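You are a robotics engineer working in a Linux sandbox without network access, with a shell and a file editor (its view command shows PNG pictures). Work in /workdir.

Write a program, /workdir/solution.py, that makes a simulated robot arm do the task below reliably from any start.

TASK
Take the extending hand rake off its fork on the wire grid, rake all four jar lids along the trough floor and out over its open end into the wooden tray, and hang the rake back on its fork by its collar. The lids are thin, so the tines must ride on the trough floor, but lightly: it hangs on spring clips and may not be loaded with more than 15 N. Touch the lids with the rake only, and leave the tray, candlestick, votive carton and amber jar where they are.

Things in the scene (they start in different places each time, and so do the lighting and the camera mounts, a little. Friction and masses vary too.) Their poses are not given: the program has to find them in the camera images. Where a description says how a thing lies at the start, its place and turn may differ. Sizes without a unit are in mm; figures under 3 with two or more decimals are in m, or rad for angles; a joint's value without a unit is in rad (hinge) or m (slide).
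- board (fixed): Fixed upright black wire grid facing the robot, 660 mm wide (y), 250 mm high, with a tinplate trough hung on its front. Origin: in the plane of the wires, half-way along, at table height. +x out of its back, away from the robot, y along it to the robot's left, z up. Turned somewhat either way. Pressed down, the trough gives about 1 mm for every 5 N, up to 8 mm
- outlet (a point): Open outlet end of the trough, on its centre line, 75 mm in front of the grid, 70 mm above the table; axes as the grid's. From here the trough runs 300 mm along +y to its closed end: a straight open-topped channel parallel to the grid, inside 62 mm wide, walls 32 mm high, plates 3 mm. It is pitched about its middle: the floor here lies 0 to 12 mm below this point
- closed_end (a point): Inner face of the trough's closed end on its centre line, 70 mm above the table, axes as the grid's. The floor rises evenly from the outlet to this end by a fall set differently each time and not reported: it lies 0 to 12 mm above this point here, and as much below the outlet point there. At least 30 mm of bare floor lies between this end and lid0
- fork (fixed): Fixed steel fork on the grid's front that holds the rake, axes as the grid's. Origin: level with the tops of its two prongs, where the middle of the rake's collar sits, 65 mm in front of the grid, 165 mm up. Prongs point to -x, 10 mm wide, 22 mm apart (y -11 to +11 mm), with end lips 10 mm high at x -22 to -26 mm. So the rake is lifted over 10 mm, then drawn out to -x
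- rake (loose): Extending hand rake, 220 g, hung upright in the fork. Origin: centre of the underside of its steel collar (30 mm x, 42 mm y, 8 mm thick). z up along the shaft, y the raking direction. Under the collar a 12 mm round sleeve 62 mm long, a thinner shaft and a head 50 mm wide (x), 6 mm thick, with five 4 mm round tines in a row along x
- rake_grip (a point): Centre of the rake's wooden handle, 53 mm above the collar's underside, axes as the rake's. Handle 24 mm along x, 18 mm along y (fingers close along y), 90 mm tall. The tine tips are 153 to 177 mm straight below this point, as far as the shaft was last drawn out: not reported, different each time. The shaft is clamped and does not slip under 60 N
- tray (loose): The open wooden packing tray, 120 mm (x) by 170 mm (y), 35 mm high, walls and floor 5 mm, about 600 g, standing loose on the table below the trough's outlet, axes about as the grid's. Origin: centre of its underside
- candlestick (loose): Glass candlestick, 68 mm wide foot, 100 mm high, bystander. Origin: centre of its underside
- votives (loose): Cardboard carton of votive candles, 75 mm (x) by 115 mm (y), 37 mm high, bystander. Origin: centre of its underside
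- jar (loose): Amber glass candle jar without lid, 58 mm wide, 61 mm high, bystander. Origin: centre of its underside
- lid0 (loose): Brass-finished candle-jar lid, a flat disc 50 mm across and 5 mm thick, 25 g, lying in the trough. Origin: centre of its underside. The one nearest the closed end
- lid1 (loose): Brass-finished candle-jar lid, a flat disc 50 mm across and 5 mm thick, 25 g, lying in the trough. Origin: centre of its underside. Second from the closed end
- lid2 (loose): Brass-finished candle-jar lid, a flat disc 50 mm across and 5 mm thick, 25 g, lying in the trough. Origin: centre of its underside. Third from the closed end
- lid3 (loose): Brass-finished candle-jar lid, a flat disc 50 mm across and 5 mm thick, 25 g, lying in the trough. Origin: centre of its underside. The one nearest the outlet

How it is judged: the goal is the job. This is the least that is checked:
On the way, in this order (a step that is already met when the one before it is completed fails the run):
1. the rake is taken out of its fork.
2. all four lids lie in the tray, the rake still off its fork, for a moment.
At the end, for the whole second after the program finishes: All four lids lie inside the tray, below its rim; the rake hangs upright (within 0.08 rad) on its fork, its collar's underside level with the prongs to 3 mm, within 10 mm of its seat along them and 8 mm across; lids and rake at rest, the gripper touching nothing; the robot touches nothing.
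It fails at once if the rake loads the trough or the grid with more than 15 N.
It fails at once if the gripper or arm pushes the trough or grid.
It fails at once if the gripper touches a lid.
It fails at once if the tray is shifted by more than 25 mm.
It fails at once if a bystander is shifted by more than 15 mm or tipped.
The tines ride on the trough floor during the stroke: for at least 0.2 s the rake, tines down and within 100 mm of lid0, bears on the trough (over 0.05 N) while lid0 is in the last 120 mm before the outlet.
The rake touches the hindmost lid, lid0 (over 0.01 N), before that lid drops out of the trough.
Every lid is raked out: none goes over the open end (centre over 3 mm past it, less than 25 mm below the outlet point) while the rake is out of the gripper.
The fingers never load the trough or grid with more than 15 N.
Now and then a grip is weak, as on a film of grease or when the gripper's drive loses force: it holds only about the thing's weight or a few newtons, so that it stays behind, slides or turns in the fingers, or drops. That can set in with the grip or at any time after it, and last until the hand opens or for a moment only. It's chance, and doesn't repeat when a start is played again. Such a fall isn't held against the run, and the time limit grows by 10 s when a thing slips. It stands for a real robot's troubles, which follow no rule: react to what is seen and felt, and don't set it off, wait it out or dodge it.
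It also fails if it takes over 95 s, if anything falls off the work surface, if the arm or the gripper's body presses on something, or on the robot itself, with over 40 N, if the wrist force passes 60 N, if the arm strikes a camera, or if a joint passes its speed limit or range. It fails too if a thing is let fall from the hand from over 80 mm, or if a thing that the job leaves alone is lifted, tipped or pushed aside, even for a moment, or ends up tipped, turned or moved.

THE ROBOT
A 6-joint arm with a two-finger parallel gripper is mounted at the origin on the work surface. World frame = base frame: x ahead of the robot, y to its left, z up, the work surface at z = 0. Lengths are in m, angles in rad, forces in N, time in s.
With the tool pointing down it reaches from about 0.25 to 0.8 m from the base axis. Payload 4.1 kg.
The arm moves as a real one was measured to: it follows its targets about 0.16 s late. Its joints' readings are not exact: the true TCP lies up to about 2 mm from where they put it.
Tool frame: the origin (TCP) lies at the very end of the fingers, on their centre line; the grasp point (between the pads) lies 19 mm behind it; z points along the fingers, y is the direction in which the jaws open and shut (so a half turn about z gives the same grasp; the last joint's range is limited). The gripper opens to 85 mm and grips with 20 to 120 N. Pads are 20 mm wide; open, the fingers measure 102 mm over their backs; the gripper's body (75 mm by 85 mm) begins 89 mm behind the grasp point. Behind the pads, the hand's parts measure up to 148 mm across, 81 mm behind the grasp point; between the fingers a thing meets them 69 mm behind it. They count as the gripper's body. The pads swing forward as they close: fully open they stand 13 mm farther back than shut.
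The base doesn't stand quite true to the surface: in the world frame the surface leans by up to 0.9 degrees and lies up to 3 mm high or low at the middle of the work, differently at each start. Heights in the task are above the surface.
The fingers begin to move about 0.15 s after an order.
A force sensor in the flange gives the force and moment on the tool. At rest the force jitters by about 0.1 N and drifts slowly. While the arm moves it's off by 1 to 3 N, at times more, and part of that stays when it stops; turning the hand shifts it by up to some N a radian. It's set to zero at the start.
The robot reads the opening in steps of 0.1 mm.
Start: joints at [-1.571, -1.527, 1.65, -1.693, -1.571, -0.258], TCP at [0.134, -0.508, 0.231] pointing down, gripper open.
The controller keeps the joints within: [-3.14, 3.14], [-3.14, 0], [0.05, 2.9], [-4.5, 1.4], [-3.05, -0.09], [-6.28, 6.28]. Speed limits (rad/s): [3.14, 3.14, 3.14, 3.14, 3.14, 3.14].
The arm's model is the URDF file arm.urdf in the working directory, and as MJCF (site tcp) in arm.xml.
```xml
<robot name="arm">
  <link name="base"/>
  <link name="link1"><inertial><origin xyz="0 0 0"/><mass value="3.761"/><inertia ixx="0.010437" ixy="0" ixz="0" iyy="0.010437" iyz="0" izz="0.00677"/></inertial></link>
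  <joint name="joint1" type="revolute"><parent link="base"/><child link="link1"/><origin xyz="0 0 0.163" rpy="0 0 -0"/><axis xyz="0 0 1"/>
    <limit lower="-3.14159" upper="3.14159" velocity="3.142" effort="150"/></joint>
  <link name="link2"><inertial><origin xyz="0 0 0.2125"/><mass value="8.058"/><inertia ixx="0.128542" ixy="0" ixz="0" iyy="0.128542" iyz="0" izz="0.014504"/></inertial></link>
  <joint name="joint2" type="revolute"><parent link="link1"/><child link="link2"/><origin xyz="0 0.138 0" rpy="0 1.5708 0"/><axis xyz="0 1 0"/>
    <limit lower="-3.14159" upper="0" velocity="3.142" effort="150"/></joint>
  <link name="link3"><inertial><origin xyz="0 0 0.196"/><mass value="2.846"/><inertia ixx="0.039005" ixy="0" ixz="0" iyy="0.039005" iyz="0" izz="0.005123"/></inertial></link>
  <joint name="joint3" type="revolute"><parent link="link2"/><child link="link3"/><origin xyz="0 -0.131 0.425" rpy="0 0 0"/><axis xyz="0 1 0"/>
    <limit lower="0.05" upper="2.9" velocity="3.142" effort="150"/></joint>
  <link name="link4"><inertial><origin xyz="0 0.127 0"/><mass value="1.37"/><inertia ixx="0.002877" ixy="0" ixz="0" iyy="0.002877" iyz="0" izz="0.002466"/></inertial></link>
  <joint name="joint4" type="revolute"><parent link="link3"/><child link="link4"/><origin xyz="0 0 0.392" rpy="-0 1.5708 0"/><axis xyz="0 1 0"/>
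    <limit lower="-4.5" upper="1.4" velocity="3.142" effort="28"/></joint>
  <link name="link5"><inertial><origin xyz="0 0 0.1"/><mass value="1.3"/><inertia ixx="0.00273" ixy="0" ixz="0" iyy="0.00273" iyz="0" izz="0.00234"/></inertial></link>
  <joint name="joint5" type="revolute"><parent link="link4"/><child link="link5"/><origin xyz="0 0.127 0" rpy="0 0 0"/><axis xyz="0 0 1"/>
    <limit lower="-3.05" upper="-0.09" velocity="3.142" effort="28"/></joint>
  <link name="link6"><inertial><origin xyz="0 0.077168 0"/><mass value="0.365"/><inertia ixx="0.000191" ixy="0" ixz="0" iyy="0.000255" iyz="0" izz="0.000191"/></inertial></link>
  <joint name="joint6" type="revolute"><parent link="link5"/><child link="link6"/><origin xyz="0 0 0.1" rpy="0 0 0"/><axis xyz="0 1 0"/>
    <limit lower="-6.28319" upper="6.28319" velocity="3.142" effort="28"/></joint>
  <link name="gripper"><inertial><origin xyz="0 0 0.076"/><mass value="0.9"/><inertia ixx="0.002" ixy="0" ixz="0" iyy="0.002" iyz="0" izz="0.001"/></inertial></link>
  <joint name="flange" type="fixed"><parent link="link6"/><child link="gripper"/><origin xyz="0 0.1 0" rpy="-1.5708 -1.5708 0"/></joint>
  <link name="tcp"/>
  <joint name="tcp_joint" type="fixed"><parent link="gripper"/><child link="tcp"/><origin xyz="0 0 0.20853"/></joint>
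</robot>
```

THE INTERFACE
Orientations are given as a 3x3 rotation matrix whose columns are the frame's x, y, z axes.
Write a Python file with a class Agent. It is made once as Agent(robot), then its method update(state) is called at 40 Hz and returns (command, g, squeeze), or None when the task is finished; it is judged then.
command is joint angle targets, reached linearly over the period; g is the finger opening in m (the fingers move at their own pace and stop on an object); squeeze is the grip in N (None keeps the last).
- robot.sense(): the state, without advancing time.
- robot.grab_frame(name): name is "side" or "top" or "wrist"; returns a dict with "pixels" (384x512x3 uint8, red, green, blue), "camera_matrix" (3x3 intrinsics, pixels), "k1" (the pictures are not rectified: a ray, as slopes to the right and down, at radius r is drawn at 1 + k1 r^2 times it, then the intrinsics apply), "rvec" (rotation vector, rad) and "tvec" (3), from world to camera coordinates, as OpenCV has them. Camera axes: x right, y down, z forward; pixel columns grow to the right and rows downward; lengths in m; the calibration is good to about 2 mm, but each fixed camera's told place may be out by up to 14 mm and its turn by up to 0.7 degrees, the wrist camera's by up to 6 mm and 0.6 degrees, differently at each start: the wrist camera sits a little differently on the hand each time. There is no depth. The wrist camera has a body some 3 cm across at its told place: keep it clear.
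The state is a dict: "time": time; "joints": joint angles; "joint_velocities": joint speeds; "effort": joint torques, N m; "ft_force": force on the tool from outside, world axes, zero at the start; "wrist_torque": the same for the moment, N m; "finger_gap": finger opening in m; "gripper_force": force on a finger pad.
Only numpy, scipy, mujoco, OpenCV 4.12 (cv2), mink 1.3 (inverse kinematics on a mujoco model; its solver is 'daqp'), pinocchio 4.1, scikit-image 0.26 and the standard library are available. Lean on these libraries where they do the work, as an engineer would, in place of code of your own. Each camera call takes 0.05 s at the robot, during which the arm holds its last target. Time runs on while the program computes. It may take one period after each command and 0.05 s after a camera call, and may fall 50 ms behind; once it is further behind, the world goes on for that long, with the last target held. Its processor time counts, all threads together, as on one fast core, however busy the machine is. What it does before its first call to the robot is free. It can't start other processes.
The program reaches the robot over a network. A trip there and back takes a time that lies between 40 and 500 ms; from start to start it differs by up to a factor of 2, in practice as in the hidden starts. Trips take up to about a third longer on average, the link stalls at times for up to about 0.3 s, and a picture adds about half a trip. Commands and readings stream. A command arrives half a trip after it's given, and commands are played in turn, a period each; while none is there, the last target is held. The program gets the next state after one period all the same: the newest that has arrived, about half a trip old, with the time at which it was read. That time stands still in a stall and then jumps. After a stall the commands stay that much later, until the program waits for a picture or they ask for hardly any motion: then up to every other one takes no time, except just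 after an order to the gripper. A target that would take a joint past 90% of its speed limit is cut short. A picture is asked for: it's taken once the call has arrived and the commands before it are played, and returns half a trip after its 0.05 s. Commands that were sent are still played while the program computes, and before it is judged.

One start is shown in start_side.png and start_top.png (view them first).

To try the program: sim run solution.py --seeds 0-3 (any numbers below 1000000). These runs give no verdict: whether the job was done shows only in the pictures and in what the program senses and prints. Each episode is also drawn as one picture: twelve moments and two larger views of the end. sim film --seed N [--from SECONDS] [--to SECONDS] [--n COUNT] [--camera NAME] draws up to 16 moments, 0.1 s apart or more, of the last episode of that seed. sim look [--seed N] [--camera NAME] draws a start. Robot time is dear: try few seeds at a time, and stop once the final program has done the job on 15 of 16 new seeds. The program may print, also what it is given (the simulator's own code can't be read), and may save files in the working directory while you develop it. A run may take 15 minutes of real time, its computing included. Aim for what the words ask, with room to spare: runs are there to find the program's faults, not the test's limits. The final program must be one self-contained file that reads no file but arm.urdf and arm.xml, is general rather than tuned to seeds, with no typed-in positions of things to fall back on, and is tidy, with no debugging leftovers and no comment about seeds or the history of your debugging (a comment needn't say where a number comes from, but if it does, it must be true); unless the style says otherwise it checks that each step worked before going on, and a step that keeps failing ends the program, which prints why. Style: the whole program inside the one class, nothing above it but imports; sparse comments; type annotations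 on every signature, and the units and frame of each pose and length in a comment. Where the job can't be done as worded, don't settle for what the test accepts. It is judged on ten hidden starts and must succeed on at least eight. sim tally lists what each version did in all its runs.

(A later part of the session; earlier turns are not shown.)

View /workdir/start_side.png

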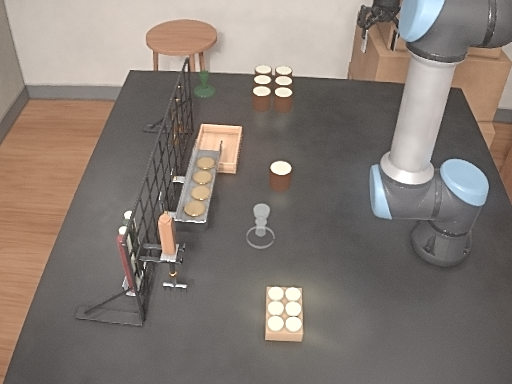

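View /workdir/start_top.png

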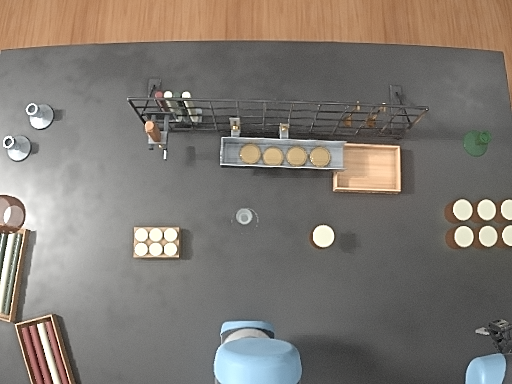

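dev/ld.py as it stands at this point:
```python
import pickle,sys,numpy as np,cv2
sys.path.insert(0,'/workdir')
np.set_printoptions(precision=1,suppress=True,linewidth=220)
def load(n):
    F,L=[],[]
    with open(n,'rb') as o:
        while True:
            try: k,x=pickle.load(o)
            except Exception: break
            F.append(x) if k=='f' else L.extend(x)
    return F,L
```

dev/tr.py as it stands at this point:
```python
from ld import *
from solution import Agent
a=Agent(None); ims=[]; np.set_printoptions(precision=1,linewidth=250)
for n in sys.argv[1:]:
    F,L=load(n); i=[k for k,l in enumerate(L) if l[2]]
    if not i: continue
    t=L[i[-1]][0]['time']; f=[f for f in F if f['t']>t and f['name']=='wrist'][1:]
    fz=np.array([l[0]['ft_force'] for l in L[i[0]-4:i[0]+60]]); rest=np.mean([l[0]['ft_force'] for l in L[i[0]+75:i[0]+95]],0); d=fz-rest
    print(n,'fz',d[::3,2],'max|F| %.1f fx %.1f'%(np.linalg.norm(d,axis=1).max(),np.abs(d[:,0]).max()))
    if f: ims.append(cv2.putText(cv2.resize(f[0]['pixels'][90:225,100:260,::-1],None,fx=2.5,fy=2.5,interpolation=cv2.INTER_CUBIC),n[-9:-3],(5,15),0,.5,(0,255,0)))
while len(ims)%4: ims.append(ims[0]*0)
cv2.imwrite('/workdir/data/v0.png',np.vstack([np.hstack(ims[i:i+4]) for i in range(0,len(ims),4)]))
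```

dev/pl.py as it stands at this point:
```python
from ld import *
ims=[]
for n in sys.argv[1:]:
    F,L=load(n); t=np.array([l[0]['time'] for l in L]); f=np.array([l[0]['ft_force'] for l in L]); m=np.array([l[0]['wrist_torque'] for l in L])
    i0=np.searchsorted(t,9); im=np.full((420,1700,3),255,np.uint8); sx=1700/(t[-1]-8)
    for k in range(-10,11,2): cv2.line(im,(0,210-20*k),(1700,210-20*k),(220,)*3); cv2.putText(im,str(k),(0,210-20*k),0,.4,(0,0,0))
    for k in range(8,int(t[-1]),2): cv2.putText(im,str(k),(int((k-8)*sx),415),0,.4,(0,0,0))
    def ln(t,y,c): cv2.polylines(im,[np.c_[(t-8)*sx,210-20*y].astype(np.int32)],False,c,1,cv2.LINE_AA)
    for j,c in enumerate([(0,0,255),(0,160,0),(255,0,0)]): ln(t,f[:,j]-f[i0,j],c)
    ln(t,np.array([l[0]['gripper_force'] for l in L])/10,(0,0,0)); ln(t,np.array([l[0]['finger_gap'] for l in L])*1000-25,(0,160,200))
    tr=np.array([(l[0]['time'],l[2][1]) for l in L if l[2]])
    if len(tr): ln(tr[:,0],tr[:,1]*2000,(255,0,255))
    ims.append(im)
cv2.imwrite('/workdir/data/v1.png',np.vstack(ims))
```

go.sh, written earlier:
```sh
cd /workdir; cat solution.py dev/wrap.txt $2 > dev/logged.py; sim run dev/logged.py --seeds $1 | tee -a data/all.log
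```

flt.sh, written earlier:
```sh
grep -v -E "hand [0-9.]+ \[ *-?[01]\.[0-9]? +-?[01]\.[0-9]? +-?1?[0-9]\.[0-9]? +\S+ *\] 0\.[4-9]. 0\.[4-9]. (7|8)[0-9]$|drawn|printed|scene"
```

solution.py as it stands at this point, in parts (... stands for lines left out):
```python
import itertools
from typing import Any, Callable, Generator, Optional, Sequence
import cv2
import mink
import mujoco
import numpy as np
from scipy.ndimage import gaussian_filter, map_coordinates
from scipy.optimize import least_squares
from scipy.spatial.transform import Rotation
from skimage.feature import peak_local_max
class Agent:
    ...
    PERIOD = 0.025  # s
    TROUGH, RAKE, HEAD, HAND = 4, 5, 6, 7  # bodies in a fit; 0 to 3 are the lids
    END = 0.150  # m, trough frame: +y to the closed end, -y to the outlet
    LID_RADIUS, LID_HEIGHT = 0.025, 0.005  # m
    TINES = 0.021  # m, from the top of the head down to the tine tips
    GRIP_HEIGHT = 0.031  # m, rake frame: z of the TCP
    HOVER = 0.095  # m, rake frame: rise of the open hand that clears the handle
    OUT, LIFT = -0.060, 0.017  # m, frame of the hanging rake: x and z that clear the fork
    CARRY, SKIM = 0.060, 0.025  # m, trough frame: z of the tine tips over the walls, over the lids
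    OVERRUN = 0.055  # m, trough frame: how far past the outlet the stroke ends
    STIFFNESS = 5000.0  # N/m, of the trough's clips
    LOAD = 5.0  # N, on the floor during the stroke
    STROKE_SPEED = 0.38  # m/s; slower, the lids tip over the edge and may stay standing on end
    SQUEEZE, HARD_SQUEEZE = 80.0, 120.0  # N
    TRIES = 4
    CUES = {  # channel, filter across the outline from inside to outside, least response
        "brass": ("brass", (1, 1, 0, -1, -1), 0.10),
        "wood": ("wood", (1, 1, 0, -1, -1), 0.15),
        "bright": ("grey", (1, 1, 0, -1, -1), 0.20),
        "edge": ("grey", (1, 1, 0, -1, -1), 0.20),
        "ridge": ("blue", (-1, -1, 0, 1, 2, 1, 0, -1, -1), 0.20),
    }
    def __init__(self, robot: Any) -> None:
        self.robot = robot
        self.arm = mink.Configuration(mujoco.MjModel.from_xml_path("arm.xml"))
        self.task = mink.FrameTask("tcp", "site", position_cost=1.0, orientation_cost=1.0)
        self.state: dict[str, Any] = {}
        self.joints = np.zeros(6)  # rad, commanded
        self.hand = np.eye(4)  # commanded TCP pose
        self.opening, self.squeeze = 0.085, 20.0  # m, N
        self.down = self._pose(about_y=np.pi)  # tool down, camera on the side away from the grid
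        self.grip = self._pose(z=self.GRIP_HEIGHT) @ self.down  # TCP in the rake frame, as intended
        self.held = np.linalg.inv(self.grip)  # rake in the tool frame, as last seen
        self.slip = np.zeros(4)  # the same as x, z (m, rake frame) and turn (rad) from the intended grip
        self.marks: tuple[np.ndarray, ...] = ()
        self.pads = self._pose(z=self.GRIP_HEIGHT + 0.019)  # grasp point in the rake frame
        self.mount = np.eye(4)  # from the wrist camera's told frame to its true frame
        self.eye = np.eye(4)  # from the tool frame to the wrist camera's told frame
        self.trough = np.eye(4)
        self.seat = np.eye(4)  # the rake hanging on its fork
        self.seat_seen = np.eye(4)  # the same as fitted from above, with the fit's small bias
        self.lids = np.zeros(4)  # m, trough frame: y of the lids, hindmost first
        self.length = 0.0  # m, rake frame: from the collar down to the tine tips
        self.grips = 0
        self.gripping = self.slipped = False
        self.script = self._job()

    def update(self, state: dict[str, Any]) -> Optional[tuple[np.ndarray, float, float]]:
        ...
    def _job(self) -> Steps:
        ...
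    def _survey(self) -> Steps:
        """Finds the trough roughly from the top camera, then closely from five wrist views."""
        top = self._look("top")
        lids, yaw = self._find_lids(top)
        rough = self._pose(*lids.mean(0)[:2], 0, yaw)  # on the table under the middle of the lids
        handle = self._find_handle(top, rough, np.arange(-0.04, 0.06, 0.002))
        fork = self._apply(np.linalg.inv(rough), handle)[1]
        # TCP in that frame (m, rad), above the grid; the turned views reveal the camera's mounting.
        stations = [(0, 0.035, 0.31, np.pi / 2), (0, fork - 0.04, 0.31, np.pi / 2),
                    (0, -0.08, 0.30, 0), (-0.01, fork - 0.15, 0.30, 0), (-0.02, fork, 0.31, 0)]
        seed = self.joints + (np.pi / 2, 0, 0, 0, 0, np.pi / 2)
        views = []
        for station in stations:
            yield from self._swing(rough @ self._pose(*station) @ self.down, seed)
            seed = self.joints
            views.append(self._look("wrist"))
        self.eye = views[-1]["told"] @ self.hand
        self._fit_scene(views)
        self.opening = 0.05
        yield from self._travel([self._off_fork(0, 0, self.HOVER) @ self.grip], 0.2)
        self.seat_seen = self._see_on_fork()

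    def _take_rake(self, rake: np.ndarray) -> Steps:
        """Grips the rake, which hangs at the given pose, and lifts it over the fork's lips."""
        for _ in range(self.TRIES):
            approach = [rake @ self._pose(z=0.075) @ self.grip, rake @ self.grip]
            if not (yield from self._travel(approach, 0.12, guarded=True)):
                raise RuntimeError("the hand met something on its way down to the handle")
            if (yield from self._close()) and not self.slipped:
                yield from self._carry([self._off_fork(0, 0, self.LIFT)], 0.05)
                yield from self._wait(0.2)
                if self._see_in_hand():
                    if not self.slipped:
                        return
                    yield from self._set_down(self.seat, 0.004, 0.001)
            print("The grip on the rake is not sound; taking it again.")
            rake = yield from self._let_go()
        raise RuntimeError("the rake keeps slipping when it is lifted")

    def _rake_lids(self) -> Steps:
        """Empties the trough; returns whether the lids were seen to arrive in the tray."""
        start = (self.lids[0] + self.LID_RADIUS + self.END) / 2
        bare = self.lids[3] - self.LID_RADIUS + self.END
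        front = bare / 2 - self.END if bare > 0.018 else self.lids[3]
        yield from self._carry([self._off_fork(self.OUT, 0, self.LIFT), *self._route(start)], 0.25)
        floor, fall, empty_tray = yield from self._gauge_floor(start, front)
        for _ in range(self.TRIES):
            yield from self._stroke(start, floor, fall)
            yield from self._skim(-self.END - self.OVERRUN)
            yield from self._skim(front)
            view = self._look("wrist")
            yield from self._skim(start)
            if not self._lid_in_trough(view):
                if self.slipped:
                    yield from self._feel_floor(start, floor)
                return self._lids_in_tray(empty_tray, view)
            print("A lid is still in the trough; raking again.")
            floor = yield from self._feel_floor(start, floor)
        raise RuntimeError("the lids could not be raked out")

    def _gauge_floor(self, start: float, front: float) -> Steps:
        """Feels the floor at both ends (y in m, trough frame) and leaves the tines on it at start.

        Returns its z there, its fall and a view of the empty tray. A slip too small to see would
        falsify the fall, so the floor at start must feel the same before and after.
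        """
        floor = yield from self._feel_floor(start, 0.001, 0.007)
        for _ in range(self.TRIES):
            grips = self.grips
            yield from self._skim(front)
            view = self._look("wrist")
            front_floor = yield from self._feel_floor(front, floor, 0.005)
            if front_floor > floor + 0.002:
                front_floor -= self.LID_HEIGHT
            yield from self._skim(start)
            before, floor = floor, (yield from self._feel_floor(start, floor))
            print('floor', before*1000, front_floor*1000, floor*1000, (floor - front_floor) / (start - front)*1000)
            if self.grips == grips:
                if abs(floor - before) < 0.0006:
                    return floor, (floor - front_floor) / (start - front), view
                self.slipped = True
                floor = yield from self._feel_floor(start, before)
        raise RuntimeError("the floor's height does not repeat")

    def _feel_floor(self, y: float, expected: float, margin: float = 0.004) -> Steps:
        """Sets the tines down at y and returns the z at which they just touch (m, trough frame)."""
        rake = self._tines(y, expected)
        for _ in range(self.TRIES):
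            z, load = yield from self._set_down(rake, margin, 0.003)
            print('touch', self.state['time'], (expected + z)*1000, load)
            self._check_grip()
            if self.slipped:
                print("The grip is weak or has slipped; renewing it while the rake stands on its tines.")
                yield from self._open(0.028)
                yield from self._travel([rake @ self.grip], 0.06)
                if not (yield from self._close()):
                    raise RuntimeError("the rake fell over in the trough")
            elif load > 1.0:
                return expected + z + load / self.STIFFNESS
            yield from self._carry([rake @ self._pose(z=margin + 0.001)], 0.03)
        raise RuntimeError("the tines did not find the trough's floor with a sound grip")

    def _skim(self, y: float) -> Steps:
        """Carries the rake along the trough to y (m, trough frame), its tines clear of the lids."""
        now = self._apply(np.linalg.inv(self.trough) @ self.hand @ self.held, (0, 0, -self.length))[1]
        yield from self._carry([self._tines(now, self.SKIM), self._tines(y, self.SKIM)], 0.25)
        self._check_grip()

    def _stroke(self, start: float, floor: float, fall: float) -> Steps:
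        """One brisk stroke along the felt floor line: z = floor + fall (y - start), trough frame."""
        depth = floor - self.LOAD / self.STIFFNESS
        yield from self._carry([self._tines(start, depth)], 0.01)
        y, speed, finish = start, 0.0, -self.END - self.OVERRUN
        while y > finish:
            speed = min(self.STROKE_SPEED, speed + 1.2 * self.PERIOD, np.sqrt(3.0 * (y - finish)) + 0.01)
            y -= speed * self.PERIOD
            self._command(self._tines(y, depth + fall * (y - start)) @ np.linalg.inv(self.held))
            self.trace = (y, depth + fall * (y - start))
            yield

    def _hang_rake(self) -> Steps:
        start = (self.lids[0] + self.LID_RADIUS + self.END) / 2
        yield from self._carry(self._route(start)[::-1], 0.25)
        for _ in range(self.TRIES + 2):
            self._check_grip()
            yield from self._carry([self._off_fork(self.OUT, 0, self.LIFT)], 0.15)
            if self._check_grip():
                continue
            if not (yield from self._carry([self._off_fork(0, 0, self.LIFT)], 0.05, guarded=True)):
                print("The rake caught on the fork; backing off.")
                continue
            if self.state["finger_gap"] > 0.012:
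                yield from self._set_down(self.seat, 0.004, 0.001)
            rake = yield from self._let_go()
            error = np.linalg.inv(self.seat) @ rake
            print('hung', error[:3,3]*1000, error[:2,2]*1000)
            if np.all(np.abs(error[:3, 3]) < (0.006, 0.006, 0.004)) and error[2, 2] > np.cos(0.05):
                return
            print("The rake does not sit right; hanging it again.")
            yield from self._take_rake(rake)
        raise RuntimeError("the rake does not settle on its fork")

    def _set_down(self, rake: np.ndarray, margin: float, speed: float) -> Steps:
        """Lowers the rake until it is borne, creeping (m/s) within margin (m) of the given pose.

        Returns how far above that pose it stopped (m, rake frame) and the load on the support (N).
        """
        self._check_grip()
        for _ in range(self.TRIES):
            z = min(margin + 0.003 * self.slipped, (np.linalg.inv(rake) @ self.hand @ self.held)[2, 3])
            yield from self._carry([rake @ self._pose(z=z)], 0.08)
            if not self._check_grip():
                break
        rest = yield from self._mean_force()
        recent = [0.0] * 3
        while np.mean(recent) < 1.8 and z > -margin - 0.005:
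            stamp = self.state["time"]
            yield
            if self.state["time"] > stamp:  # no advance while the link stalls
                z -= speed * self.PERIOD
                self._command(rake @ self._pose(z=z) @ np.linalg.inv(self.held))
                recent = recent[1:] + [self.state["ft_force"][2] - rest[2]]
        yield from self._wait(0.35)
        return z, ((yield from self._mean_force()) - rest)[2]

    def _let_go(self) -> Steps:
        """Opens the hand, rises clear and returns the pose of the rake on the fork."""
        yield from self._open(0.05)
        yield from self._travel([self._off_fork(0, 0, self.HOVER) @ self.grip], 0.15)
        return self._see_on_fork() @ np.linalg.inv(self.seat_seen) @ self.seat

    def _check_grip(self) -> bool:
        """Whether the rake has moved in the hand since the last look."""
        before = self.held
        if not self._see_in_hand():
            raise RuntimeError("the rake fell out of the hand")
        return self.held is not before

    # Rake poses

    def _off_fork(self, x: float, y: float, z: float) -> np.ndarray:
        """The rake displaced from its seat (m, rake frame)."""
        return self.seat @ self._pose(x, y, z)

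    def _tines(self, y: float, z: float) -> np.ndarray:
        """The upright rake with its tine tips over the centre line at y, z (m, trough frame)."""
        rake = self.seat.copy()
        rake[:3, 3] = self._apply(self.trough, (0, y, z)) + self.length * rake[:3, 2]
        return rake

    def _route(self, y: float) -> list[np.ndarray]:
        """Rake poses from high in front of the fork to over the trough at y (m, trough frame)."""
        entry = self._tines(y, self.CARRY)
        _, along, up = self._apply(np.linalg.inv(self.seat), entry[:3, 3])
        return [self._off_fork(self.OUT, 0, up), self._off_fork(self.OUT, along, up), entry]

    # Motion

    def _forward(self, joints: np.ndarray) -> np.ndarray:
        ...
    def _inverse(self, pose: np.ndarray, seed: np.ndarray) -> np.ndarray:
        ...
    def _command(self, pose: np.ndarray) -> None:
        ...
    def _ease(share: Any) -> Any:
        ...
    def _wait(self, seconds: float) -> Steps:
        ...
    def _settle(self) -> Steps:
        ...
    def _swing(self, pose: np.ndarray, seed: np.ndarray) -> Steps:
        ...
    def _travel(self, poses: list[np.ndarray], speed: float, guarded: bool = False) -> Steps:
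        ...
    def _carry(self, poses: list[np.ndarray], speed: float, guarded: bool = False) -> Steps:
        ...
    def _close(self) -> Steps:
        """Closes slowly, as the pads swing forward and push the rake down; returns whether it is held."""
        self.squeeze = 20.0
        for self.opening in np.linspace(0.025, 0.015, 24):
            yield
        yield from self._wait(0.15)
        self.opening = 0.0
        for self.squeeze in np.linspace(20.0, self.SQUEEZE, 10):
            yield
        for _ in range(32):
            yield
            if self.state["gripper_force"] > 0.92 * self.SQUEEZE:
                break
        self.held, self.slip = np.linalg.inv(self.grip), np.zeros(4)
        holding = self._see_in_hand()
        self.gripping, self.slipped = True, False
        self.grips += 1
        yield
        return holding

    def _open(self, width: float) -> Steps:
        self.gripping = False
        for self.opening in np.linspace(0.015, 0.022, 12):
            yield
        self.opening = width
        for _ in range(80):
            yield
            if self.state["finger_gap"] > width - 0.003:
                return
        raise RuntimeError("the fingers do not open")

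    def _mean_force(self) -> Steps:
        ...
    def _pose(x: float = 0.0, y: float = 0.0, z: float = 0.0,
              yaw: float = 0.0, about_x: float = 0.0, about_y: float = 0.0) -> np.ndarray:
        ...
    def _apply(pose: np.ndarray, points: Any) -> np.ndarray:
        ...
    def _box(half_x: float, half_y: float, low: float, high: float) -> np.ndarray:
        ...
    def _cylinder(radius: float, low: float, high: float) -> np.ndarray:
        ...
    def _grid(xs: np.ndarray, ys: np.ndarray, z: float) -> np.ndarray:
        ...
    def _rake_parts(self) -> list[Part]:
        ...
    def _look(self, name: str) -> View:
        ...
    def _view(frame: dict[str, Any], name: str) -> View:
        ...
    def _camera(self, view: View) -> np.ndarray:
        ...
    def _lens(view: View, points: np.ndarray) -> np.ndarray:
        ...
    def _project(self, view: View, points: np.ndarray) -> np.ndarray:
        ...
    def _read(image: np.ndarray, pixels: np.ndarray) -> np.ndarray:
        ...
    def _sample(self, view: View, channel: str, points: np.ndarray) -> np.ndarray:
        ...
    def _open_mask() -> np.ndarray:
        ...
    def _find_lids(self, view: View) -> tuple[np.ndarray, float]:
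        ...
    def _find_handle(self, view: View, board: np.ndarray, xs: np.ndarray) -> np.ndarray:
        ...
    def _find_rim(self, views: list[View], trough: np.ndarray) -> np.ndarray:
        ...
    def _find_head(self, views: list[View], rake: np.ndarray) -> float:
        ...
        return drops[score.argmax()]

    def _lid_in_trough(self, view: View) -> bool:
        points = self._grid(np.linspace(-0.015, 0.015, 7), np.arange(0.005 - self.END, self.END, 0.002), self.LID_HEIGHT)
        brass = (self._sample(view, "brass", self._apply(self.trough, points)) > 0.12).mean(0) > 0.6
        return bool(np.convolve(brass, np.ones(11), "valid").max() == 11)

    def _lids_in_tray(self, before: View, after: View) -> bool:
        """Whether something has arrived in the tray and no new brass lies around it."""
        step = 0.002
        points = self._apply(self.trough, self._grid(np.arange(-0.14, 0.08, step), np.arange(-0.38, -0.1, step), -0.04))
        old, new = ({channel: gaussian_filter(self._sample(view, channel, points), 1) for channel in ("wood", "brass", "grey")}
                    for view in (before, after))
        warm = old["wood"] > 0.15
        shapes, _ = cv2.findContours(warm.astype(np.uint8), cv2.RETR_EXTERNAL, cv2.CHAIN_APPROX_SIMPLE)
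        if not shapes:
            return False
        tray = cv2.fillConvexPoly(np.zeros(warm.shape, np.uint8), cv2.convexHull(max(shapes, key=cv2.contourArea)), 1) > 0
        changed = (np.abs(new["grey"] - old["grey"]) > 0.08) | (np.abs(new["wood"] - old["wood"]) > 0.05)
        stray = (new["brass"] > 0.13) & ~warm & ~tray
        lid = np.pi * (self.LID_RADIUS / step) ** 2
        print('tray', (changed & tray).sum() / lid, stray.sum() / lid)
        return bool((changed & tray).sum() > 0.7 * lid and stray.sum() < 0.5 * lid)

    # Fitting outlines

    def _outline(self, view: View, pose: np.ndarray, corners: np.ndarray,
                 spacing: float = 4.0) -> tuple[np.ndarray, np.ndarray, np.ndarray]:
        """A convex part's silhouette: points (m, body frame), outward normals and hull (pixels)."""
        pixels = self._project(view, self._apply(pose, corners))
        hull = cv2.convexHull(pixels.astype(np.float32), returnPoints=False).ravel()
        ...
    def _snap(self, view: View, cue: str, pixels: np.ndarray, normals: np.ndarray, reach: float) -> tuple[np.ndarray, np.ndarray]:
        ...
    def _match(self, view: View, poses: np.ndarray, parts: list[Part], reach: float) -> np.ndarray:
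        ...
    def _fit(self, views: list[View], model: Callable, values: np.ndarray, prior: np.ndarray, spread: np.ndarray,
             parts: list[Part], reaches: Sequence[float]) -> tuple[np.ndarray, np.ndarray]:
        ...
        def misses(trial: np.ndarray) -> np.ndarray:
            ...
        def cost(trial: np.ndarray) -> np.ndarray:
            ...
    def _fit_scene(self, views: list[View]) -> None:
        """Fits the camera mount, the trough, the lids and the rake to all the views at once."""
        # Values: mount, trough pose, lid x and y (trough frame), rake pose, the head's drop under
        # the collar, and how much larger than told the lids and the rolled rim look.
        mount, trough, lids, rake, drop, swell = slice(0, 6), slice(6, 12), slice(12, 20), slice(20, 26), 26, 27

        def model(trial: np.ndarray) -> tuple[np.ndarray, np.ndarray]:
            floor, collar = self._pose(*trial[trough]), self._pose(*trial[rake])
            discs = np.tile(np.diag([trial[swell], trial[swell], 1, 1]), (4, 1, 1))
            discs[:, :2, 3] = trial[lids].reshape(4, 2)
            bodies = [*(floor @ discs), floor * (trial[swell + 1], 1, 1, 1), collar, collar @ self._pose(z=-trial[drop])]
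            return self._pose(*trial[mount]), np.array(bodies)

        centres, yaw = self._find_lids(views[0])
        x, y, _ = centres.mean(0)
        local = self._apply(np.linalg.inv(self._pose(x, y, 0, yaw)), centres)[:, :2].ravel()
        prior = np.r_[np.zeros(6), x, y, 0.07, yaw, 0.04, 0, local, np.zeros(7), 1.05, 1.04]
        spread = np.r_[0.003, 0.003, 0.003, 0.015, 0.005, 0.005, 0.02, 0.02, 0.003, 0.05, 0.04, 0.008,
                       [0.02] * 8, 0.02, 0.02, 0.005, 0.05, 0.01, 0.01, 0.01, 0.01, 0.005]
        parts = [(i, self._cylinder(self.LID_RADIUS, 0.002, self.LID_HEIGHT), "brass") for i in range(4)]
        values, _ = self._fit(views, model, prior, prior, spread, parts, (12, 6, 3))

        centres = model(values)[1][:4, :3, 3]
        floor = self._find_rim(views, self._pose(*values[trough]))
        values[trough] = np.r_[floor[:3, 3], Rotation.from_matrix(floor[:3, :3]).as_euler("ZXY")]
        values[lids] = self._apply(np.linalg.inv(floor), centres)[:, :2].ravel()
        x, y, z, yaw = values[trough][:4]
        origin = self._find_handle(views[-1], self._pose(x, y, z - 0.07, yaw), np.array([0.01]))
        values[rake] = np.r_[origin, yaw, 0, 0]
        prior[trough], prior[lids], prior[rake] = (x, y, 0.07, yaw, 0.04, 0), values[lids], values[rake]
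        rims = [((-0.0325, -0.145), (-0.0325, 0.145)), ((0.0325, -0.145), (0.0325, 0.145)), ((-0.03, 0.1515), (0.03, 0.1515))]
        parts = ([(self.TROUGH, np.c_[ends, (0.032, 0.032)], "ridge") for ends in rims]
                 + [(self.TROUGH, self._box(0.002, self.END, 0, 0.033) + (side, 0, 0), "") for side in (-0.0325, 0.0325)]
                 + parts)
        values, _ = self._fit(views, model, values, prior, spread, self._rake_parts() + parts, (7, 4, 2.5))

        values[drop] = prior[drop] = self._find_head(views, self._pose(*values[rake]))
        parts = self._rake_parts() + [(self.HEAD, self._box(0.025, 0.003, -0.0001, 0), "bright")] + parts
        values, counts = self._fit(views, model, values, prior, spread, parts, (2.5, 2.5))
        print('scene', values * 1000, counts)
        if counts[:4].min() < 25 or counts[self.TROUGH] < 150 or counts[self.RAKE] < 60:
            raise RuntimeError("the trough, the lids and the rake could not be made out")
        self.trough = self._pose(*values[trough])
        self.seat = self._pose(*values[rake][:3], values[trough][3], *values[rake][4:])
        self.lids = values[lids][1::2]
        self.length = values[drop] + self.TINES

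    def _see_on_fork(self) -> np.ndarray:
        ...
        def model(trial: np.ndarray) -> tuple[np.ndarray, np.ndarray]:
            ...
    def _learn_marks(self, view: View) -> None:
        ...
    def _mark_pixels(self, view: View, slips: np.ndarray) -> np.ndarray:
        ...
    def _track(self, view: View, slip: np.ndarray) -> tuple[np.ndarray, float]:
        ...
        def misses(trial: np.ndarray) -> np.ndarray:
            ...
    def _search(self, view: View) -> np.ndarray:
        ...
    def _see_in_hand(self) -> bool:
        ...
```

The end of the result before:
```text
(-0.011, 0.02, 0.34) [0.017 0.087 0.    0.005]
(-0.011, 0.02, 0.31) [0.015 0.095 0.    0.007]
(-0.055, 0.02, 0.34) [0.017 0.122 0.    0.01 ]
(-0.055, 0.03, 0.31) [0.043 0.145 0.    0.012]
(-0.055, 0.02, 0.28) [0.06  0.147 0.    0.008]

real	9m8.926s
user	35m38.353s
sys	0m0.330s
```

```bash
cd /workdir; cp solution.py dev/v3.py; python3 - <<'E'
s=open('solution.py').read()
def R(a,b):
    global s
    assert a in s,a
    s=s.replace(a,b)
i=s.index("    def _take_rake("); j=s.index("    def _let_go(")
s=s[:i]+'''    def _take_rake(self, rake: np.ndarray) -> Steps:
        """Grips the rake, which hangs at the given pose, and lifts it over the fork's lips."""
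        for _ in range(self.TRIES):
            approach = [rake @ self._pose(z=0.075) @ self.grip, rake @ self.grip]
            arrived = yield from self._travel(approach, 0.12, guarded=True)
            if arrived and (yield from self._close()) and not self.slipped:
                yield from self._carry([self._off_fork(0, 0, self.LIFT)], 0.05)
                yield from self._wait(0.2)
                if self._see_in_hand():
                    if not self.slipped:
                        return
                    yield from self._set_down(self.seat, 0.004, 0.001)
            print("No sound grip on the rake; taking it again.")
            rake = yield from self._let_go()
        raise RuntimeError("the rake could not be lifted with a sound grip")

    def _rake_lids(self) -> Steps:
        """Empties the trough; returns whether the lids were seen to arrive in the tray.

        A lid that tips slowly onto a pile may stay standing on end, so only the first two go out
        slowly. That run also gauges the floor for the brisk stroke, which is too quick to feel.
        """
        yield from self._carry([self._off_fork(self.OUT, 0, self.LIFT), *self._route()], 0.25)
        floor = 0.001  # m, trough frame: z of the floor at the start of the stroke
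        for _ in range(self.TRIES):
            floor = yield from self._feel_floor(floor)
            fall = yield from self._rake_slowly(floor)
            if self.slipped:
                continue
            yield from self._rake_briskly(floor, fall)
            yield from self._skim(-self.END - self.OVERRUN)
            yield from self._skim(0.03 - self.END)
            view = self._look("wrist")
            yield from self._skim(self.start)
            if not self._lid_in_trough(view):
                if self.slipped:
                    yield from self._feel_floor(floor)
                return self._lids_in_tray(view)
            print("A lid is still in the trough; raking again.")
        raise RuntimeError("the lids could not be raked out")

    def _feel_floor(self, expected: float) -> Steps:
        """Sets the tines down behind the lids; returns the z where they touch (m, trough frame)."""
        rake = self._tines(self.start, expected)
        for _ in range(self.TRIES):
            z, load = yield from self._set_down(rake, 0.006, 0.003)
            print('touch', self.state['time'], (expected + z)*1000, load)
            self._check_grip()
            if self.slipped:
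                print("The grip is weak or has slipped; renewing it while the rake stands on its tines.")
                yield from self._open(0.028)
                yield from self._travel([rake @ self.grip], 0.06)
                if not (yield from self._close()):
                    raise RuntimeError("the rake fell over in the trough")
            elif load > 1.0:
                return expected + z + load / self.STIFFNESS
            if not self.slipped:
                yield from self._carry([rake @ self._pose(z=0.007)], 0.03)
        raise RuntimeError("the tines did not find the trough's floor with a sound grip")

    def _rake_slowly(self, floor: float) -> Steps:
        """Rakes to the turning point at a steady load and draws back; returns the floor's fall (m/m).

        A slip too small to see would falsify the fall, so the floor must feel the same on return.
        """
        sag = self.LOAD / self.STIFFNESS
        y, z, speed = self.start, floor - sag, 0.0  # tine tips, trough frame
        deadline = self.state["time"] + 14.0
        while y > self.TURN:
            stamp = self.state["time"]
            yield
            if self.state["time"] > deadline:
                raise RuntimeError("the rake jams in the trough")
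            if self.state["time"] > stamp:
                force = self.state["ft_force"] - self.unloaded
                wanted = np.interp(y, (0.04, 0.06), (0.02, 0.045)) * (np.linalg.norm(force) < 9.0)
                speed = min(wanted, speed + 0.1 * self.PERIOD)
                y -= speed * self.PERIOD
                z += 1.5 * self.PERIOD * (force[2] - self.LOAD) / self.STIFFNESS
                self._command(self._tines(y, z) @ np.linalg.inv(self.held))
        far_load = yield from self._load()
        far_floor = z + far_load / self.STIFFNESS
        yield from self._carry([self._tines(self.start, floor - sag)], 0.12)
        load = yield from self._load()
        print('ride', self.state['time'], floor*1000, far_floor*1000, far_load, load, (floor - far_floor) / (self.start - y)*1000)
        if self._check_grip() or far_load < 1.0 or abs(load - self.LOAD) > 2.5:
            self.slipped = True
        return (floor - far_floor) / (self.start - y)

    def _rake_briskly(self, floor: float, fall: float) -> Steps:
        """One stroke over the outlet along the line z = floor + fall (y - start), trough frame."""
        y, speed, finish = self.start, 0.0, -self.END - self.OVERRUN
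        while y > finish:
            speed = min(self.BRISK, speed + 1.2 * self.PERIOD, np.sqrt(3.0 * (y - finish)) + 0.01)
            y -= speed * self.PERIOD
            z = floor + fall * (y - self.start) - self.LOAD / self.STIFFNESS
            self._command(self._tines(y, z) @ np.linalg.inv(self.held))
            self.trace = (y, z)
            yield

    def _skim(self, y: float) -> Steps:
        """Carries the rake along the trough to y (m, trough frame), its tines clear of any lid."""
        now = self._apply(np.linalg.inv(self.trough) @ self.hand @ self.held, (0, 0, -self.length))[1]
        yield from self._carry([self._tines(now, self.SKIM), self._tines(y, self.SKIM)], 0.25)
        self._check_grip()

    def _hang_rake(self) -> Steps:
        yield from self._carry(self._route()[::-1], 0.25)
        yield from self._enter_fork()
        for last in (False, True):
            if self._see_in_hand():
                yield from self._set_down(self.seat, 0.004, 0.001)
            rake = yield from self._let_go()
            error = np.linalg.inv(self.seat) @ rake
            print('hung', error[:3,3]*1000, error[:2,2]*1000)
            if np.all(np.abs(error[:3, 3]) < (0.006, 0.006, 0.004)) and error[2, 2] > np.cos(0.05):
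                return
            if not last:
                print("The rake does not sit right; hanging it again.")
                yield from self._take_rake(rake)
        raise RuntimeError("the rake does not settle on its fork")

    def _enter_fork(self) -> Steps:
        """Brings the collar in over the fork's lips."""
        self._check_grip()
        for _ in range(self.TRIES):
            yield from self._carry([self._off_fork(self.OUT, 0, self.LIFT)], 0.15)
            if self._check_grip():
                continue
            if (yield from self._carry([self._off_fork(0, 0, self.LIFT)], 0.05, guarded=True)):
                return
            print("The rake caught on the fork; backing off.")
        raise RuntimeError("the rake does not go into its fork")

    def _set_down(self, rake: np.ndarray, margin: float, speed: float) -> Steps:
        """Lowers the rake until it is borne, creeping (m/s) within margin (m) of the given pose.

        Returns how far above that pose it stopped (m, rake frame) and the load on the support (N).
        """
        self._check_grip()
        for _ in range(self.TRIES):
            z = min(margin + 0.003 * self.slipped, (np.linalg.inv(rake) @ self.hand @ self.held)[2, 3])
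            yield from self._carry([rake @ self._pose(z=z)], 0.08)
            if not self._check_grip():
                break
        if self.slipped and z < 0.002:  # it has slid onto the support by itself
            return z, 0.0
        self.unloaded = yield from self._mean_force()
        recent = [0.0] * 3
        while np.mean(recent) < 1.8 and z > -margin - 0.002:
            stamp = self.state["time"]
            yield
            if self.state["time"] > stamp:  # no advance while the link stalls
                z -= speed * self.PERIOD
                self._command(rake @ self._pose(z=z) @ np.linalg.inv(self.held))
                recent = recent[1:] + [self.state["ft_force"][2] - self.unloaded[2]]
        return z, (yield from self._load())

    def _load(self) -> Steps:
        """The force with which the rake bears down (N), once the arm has caught up."""
        yield from self._wait(0.35)
        return ((yield from self._mean_force()) - self.unloaded)[2]

'''+s[j:]
R('''    def _route(self, y: float) -> list[np.ndarray]:
        """Rake poses from high in front of the fork to over the trough at y (m, trough frame)."""
        entry = self._tines(y, self.CARRY)''','''    def _route(self) -> list[np.ndarray]:
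        """Rake poses from high in front of the fork to above the start of the stroke."""
        entry = self._tines(self.start, self.CARRY)''')
R("    OVERRUN = 0.055  # m, trough frame: how far past the outlet the stroke ends\n","    TURN = -0.055  # m, trough frame: y of the tines when two lids are out and the third lies safe\n    OVERRUN = 0.050  # m, trough frame: how far past the outlet the brisk stroke ends\n")
R("LOAD = 5.0  # N, on the floor during the stroke","LOAD = 4.0  # N, on the floor while raking")
R("    STROKE_SPEED = 0.38  # m/s; slower, the lids tip over the edge and may stay standing on end\n","    BRISK = 0.34  # m/s\n")
R("        self.lids = np.zeros(4)  # m, trough frame: y of the lids, hindmost first\n","        self.start = 0.0  # m, trough frame: y of the bare floor behind the hindmost lid\n        self.empty_tray: dict[str, Any] = {}\n        self.unloaded = np.zeros(3)  # N, world frame: force reading with the rake hanging free\n")
R("        self.lids = values[lids][1::2]\n","        self.start = (values[lids][1] + self.LID_RADIUS + self.END) / 2\n")
R("        self.grips = 0\n","");R("        self.grips += 1\n","")
R("        self._fit_scene(views)\n","        self.empty_tray = views[2]\n        self._fit_scene(views)\n")
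R("(0, 0.035, 0.31, np.pi / 2)","(0, 0.025, 0.31, np.pi / 2)")
R('''        self.gripping = False
        for self.opening in np.linspace(0.015, 0.022, 12):''','''        self.gripping, self.squeeze = False, 20.0
        for self.opening in self.state["finger_gap"] + np.linspace(0.0, 0.005, 12):''')
i=s.index("    def _lids_in_tray"); j=s.index("    # Fitting outlines")
s=s[:i]+'''    def _lids_in_tray(self, view: View) -> bool:
        """Whether a lid shows in the tray and none around it. Lids in a pile hide each other."""
        step = 0.001
        points = self._apply(self.trough, self._grid(np.arange(-0.14, 0.08, step), np.arange(-0.38, -0.1, step), -0.04))
        warm = (gaussian_filter(self._sample(self.empty_tray, "wood", points), 2) > 0.15).astype(np.uint8)
        shapes, _ = cv2.findContours(warm, cv2.RETR_EXTERNAL, cv2.CHAIN_APPROX_SIMPLE)
        if not shapes:
            return False
        tray = cv2.fillConvexPoly(np.zeros_like(warm), cv2.convexHull(max(shapes, key=cv2.contourArea)), 1)
        grey = cv2.normalize(self._sample(view, "grey", points), None, 0, 255, cv2.NORM_MINMAX, cv2.CV_8U)
        discs = cv2.HoughCircles(grey, cv2.HOUGH_GRADIENT, 1.5, 10, param1=50, param2=28, minRadius=20, maxRadius=28)
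        inside = discs is not None and any(tray[int(i), int(j)] for j, i, _ in discs[0])
        known = cv2.dilate(warm | tray, np.ones((15, 15), np.uint8))
        stray = (gaussian_filter(self._sample(view, "brass", points), 2) > 0.13) & (known == 0)
        print('tray', inside, 0 if discs is None else len(discs[0]), stray.sum() * step ** 2 / (np.pi * self.LID_RADIUS ** 2))
        return bool(inside and stray.sum() * step ** 2 < 0.5 * np.pi * self.LID_RADIUS ** 2)

'''+s[j:]
R("> 0.12).mean(0)","> 0.11).mean(0)")
open('solution.py','w').write(s)
E
cat > dev/ty.py <<'E'
from ld import *
from solution import Agent
import io,contextlib
for n in sys.argv[1:]:
    F,L=load(n); F=[f for f in F if f['name']=='wrist']; i=[k for k,l in enumerate(L) if l[2]]
    if not i: continue
    a=Agent(None); vs=[a._view(f,'wrist') for f in F]
    with contextlib.redirect_stdout(io.StringIO()): a._fit_scene(vs[:5])
    a.empty_tray=vs[2]; k=[j for j,g in enumerate(F) if g['t']>L[i[-1]][0]['time']][2]
    print(n[-9:-3],end=' '); a._lids_in_tray(vs[k]); 
    e=[j for j,g in enumerate(F) if g['t']>23][1]; print('      empty:',end=' '); a._lids_in_tray(vs[e])
E
python3 dev/ty.py $(grep -o "data/run.*pk" data/all.log | tail -8) data/run_215198200.pk data/run_215198224.pk data/run_215602{205,083,166}.pk | paste - -;  bash dev/go.sh 26-29 | bash dev/flt.sh
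```

```text
449527 tray True 7 0.07079211868727504	      empty: tray True 2 0.09880338867144862
449485 tray True 7 0.15278874536821951	      empty: tray True 2 0.15278874536821951
449587 tray True 5 0.19200452334606252	      empty: tray False 1 0.211357764426037
449590 tray True 4 0.12987043356298658	      empty: tray False 2 0.11051719248301212
503366 tray True 3 0.15024226627874918	      empty: tray False 0 0.16093747845452455
508450 tray True 8 0.3631279181584684	      empty: tray True 3 0.37484172197003185
508938 tray True 5 0.07486648523042756	      empty: tray True 1 0.09472902212829609
511847 tray True 4 0.18843945262080405	      empty: tray False 1 0.18487438189554561
198200 tray True 5 0.587218078031857	      empty: tray True 2 0.5765228658560816
198224 tray True 9 0.3458118603500701	      empty: tray False 0 0.40539947104367574
602205 tray True 5 0.20473691879341413	      empty: tray False 0 1.4377420939149457
602083 tray True 6 0.23071100550601148	      empty: tray False 0 1.1499899568047989
602166 tray True 8 0.35039552271111674	      empty: tray False 3 0.37484172197003185
seed 26: ran (53.13 s, 0.55 s of it while the program computed)
  peaks (forces smoothed over 0.04 s; joint_speed as a share of its limit): {'wrist_N': 4.25, 'joint_speed': 0.6}
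    data/run_217193946.pk
    touch 20.9167 0.17499999999999005 3.9574084278388977
    ride 32.65 0.9664816855677696 -0.5669528668458645 3.327669550500042 4.104200454189045 8.207464983215424
    tray True 5 0.4486896155646713
    hung [-0.3 -1.4 -0.4] [2.  2.8]
    Done: the lids are in the tray and the rake hangs on its fork.
seed 27: ran (53.51 s, 0.54 s of it while the program computed)
  peaks (forces smoothed over 0.04 s; joint_speed as a share of its limit): {'wrist_N': 4.58, 'joint_speed': 0.61}
    data/run_217194019.pk
    touch 21.0 0.17499999999999005 4.829395799816865
    ride 33.1667 1.1408791599633632 0.19176098247800544 3.635595731744761 3.829629104507215 5.120939567673184
    tray True 5 0.2490456549501978
    hung [-0.7 -0.9  0.3] [-1.2  0.4]
    Done: the lids are in the tray and the rake hangs on its fork.
seed 28: ran (53.48 s, 0.53 s of it while the program computed)
  peaks (forces smoothed over 0.04 s; joint_speed as a share of its limit): {'wrist_N': 3.94, 'joint_speed': 0.61}
    data/run_217194039.pk
    touch 21.9833 -0.12500000000000988 4.054750007111218
    ride 32.4917 0.6859500014222337 -0.41213006227759996 3.70134728798591 4.299158623501695 5.996577149037041
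    tray True 4 0.5541138498687428
    hung [-0.4 -1.6 -0.3] [  6.5 -14.9]
    Stopped at 52.0 s: the trough is empty, but not all of the lids seem to be in the tray.
seed 29: ran (53.01 s, 0.54 s of it while the program computed)
  peaks (forces smoothed over 0.04 s; joint_speed as a share of its limit): {'wrist_N': 3.97, 'joint_speed': 0.6}
    data/run_217193950.pk
    touch 21.525 0.32499999999999 3.710333578958931
    ride 32.1833 1.0670667157917764 0.7828442428959624 3.699561877946989 4.298282383020315 1.5216281764287123
    tray True 6 0.5709206118592469
    hung [-0.4 -1.1  0.4] [-2.2 -2.8]
    Stopped at 51.5 s: the trough is empty, but not all of the lids seem to be in the tray.
4 run
```

```bash
cd /workdir; python3 - <<'E'
s=open('solution.py').read()
i=s.index("    def _lids_in_tray"); j=s.index("    # Fitting outlines")
s=s[:i]+'''    def _lids_in_tray(self, view: View) -> bool:
        """Whether a lid shows in the tray and none around it. Lids in a pile hide each other."""
        step = 0.001
        plan = self._grid(np.arange(-0.14, 0.08, step), np.arange(-0.38, -self.END, step), -0.04)
        points = self._apply(self.trough, plan)
        warm = (gaussian_filter(self._sample(self.empty_tray, "wood", points), 2) > 0.15).astype(np.uint8)
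        shapes, _ = cv2.findContours(warm, cv2.RETR_EXTERNAL, cv2.CHAIN_APPROX_SIMPLE)
        if not shapes:
            return False
        tray = cv2.fillConvexPoly(np.zeros_like(warm), cv2.convexHull(max(shapes, key=cv2.contourArea)), 1)
        depth = cv2.distanceTransform(tray, cv2.DIST_L2, 3) * step
        grey = cv2.normalize(self._sample(view, "grey", points), None, 0, 255, cv2.NORM_MINMAX, cv2.CV_8U)
        discs = cv2.HoughCircles(grey, cv2.HOUGH_GRADIENT, 1.5, 10, param1=60, param2=36, minRadius=20, maxRadius=27)
        inside = discs is not None and any(depth[int(i), int(j)] > 0.02 for j, i, _ in discs[0])
        brass = (self._sample(view, "brass", points) > 0.13).astype(np.uint8)
        stray = cv2.erode(brass & (1 - (warm | tray)), np.ones((25, 25), np.uint8), borderValue=0).any()
        print('tray', inside, 0 if discs is None else len(discs[0]), stray)
        return bool(inside and not stray)

'''+s[j:]
open('solution.py','w').write(s)
E
sed -i "s/e=\[j for j,g in enumerate(F) if g\['t'\]>23\]\[1\]/e=2/" dev/ty.py
python3 dev/ty.py $(grep -o "data/run.*pk" data/all.log | tail -12) data/run_215198200.pk data/run_215198224.pk data/run_215602{205,083,166,030}.pk | paste - -; python3 dev/tr.py $(grep -o "data/run.*pk" data/all.log | tail -4); python3 dev/pl.py $(grep -o "data/run.*pk" data/all.log | tail -2)
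```

View /workdir/data/v0.png

View /workdir/data/v1.png

```text
449527 tray True 3 False	      empty: tray False 0 False
449485 tray True 3 False	      empty: tray False 0 False
449587 tray True 4 False	      empty: tray False 0 False
449590 tray True 2 False	      empty: tray False 0 False
503366 tray True 2 False	      empty: tray False 0 False
508450 tray True 2 False	      empty: tray False 0 False
508938 tray True 2 False	      empty: tray False 0 False
511847 tray True 3 False	      empty: tray False 0 False
193946 tray True 3 False	      empty: tray False 0 False
194019 tray True 2 False	      empty: tray False 0 False
194039 tray True 2 False	      empty: tray False 1 False
193950 tray True 3 False	      empty: tray False 0 False
198200 tray True 3 False	      empty: tray False 0 False
198224 tray True 2 False	      empty: tray False 0 False
602205 tray True 3 False	      empty: tray False 0 False
602083 tray True 3 False	      empty: tray False 0 False
602166 tray True 3 False	      empty: tray False 0 False
602030 tray True 2 False	      empty: tray False 0 False
data/run_217193946.pk fz [ 3.6  3.8  3.6  3.7  4.3  5.1  3.3  3.4  4.8  3.4  3.1  3.9  3.4  3.7  3.2  3.3  3.  -1.  -0.8 -0.8 -1.  -0.7] max|F| 7.3 fx 1.5
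data/run_217194019.pk fz [ 4.2  4.3  4.4  4.3  4.2  5.2  5.1  5.1  3.8  4.4  5.2  4.7  4.9  5.4  4.6  4.6  3.3  0.9  1.5 -0.4 -0.2 -0.5] max|F| 7.1 fx 2.0
data/run_217194039.pk fz [ 4.6  4.4  4.8  4.7  4.6  4.8  4.1  4.1  4.5  4.3  4.   3.7  3.3  4.   4.1  4.6  3.8  3.8  0.4  0.7 -0.5 -0.6] max|F| 6.5 fx 1.2
data/run_217193950.pk fz [ 4.5  4.7  4.6  4.5  4.7  4.3  4.5  3.6  4.6  3.8  4.3  5.1  5.6  4.8  4.4  5.1  4.6  4.2  0.2 -0.1 -0.6 -0.4] max|F| 6.2 fx 2.4
```

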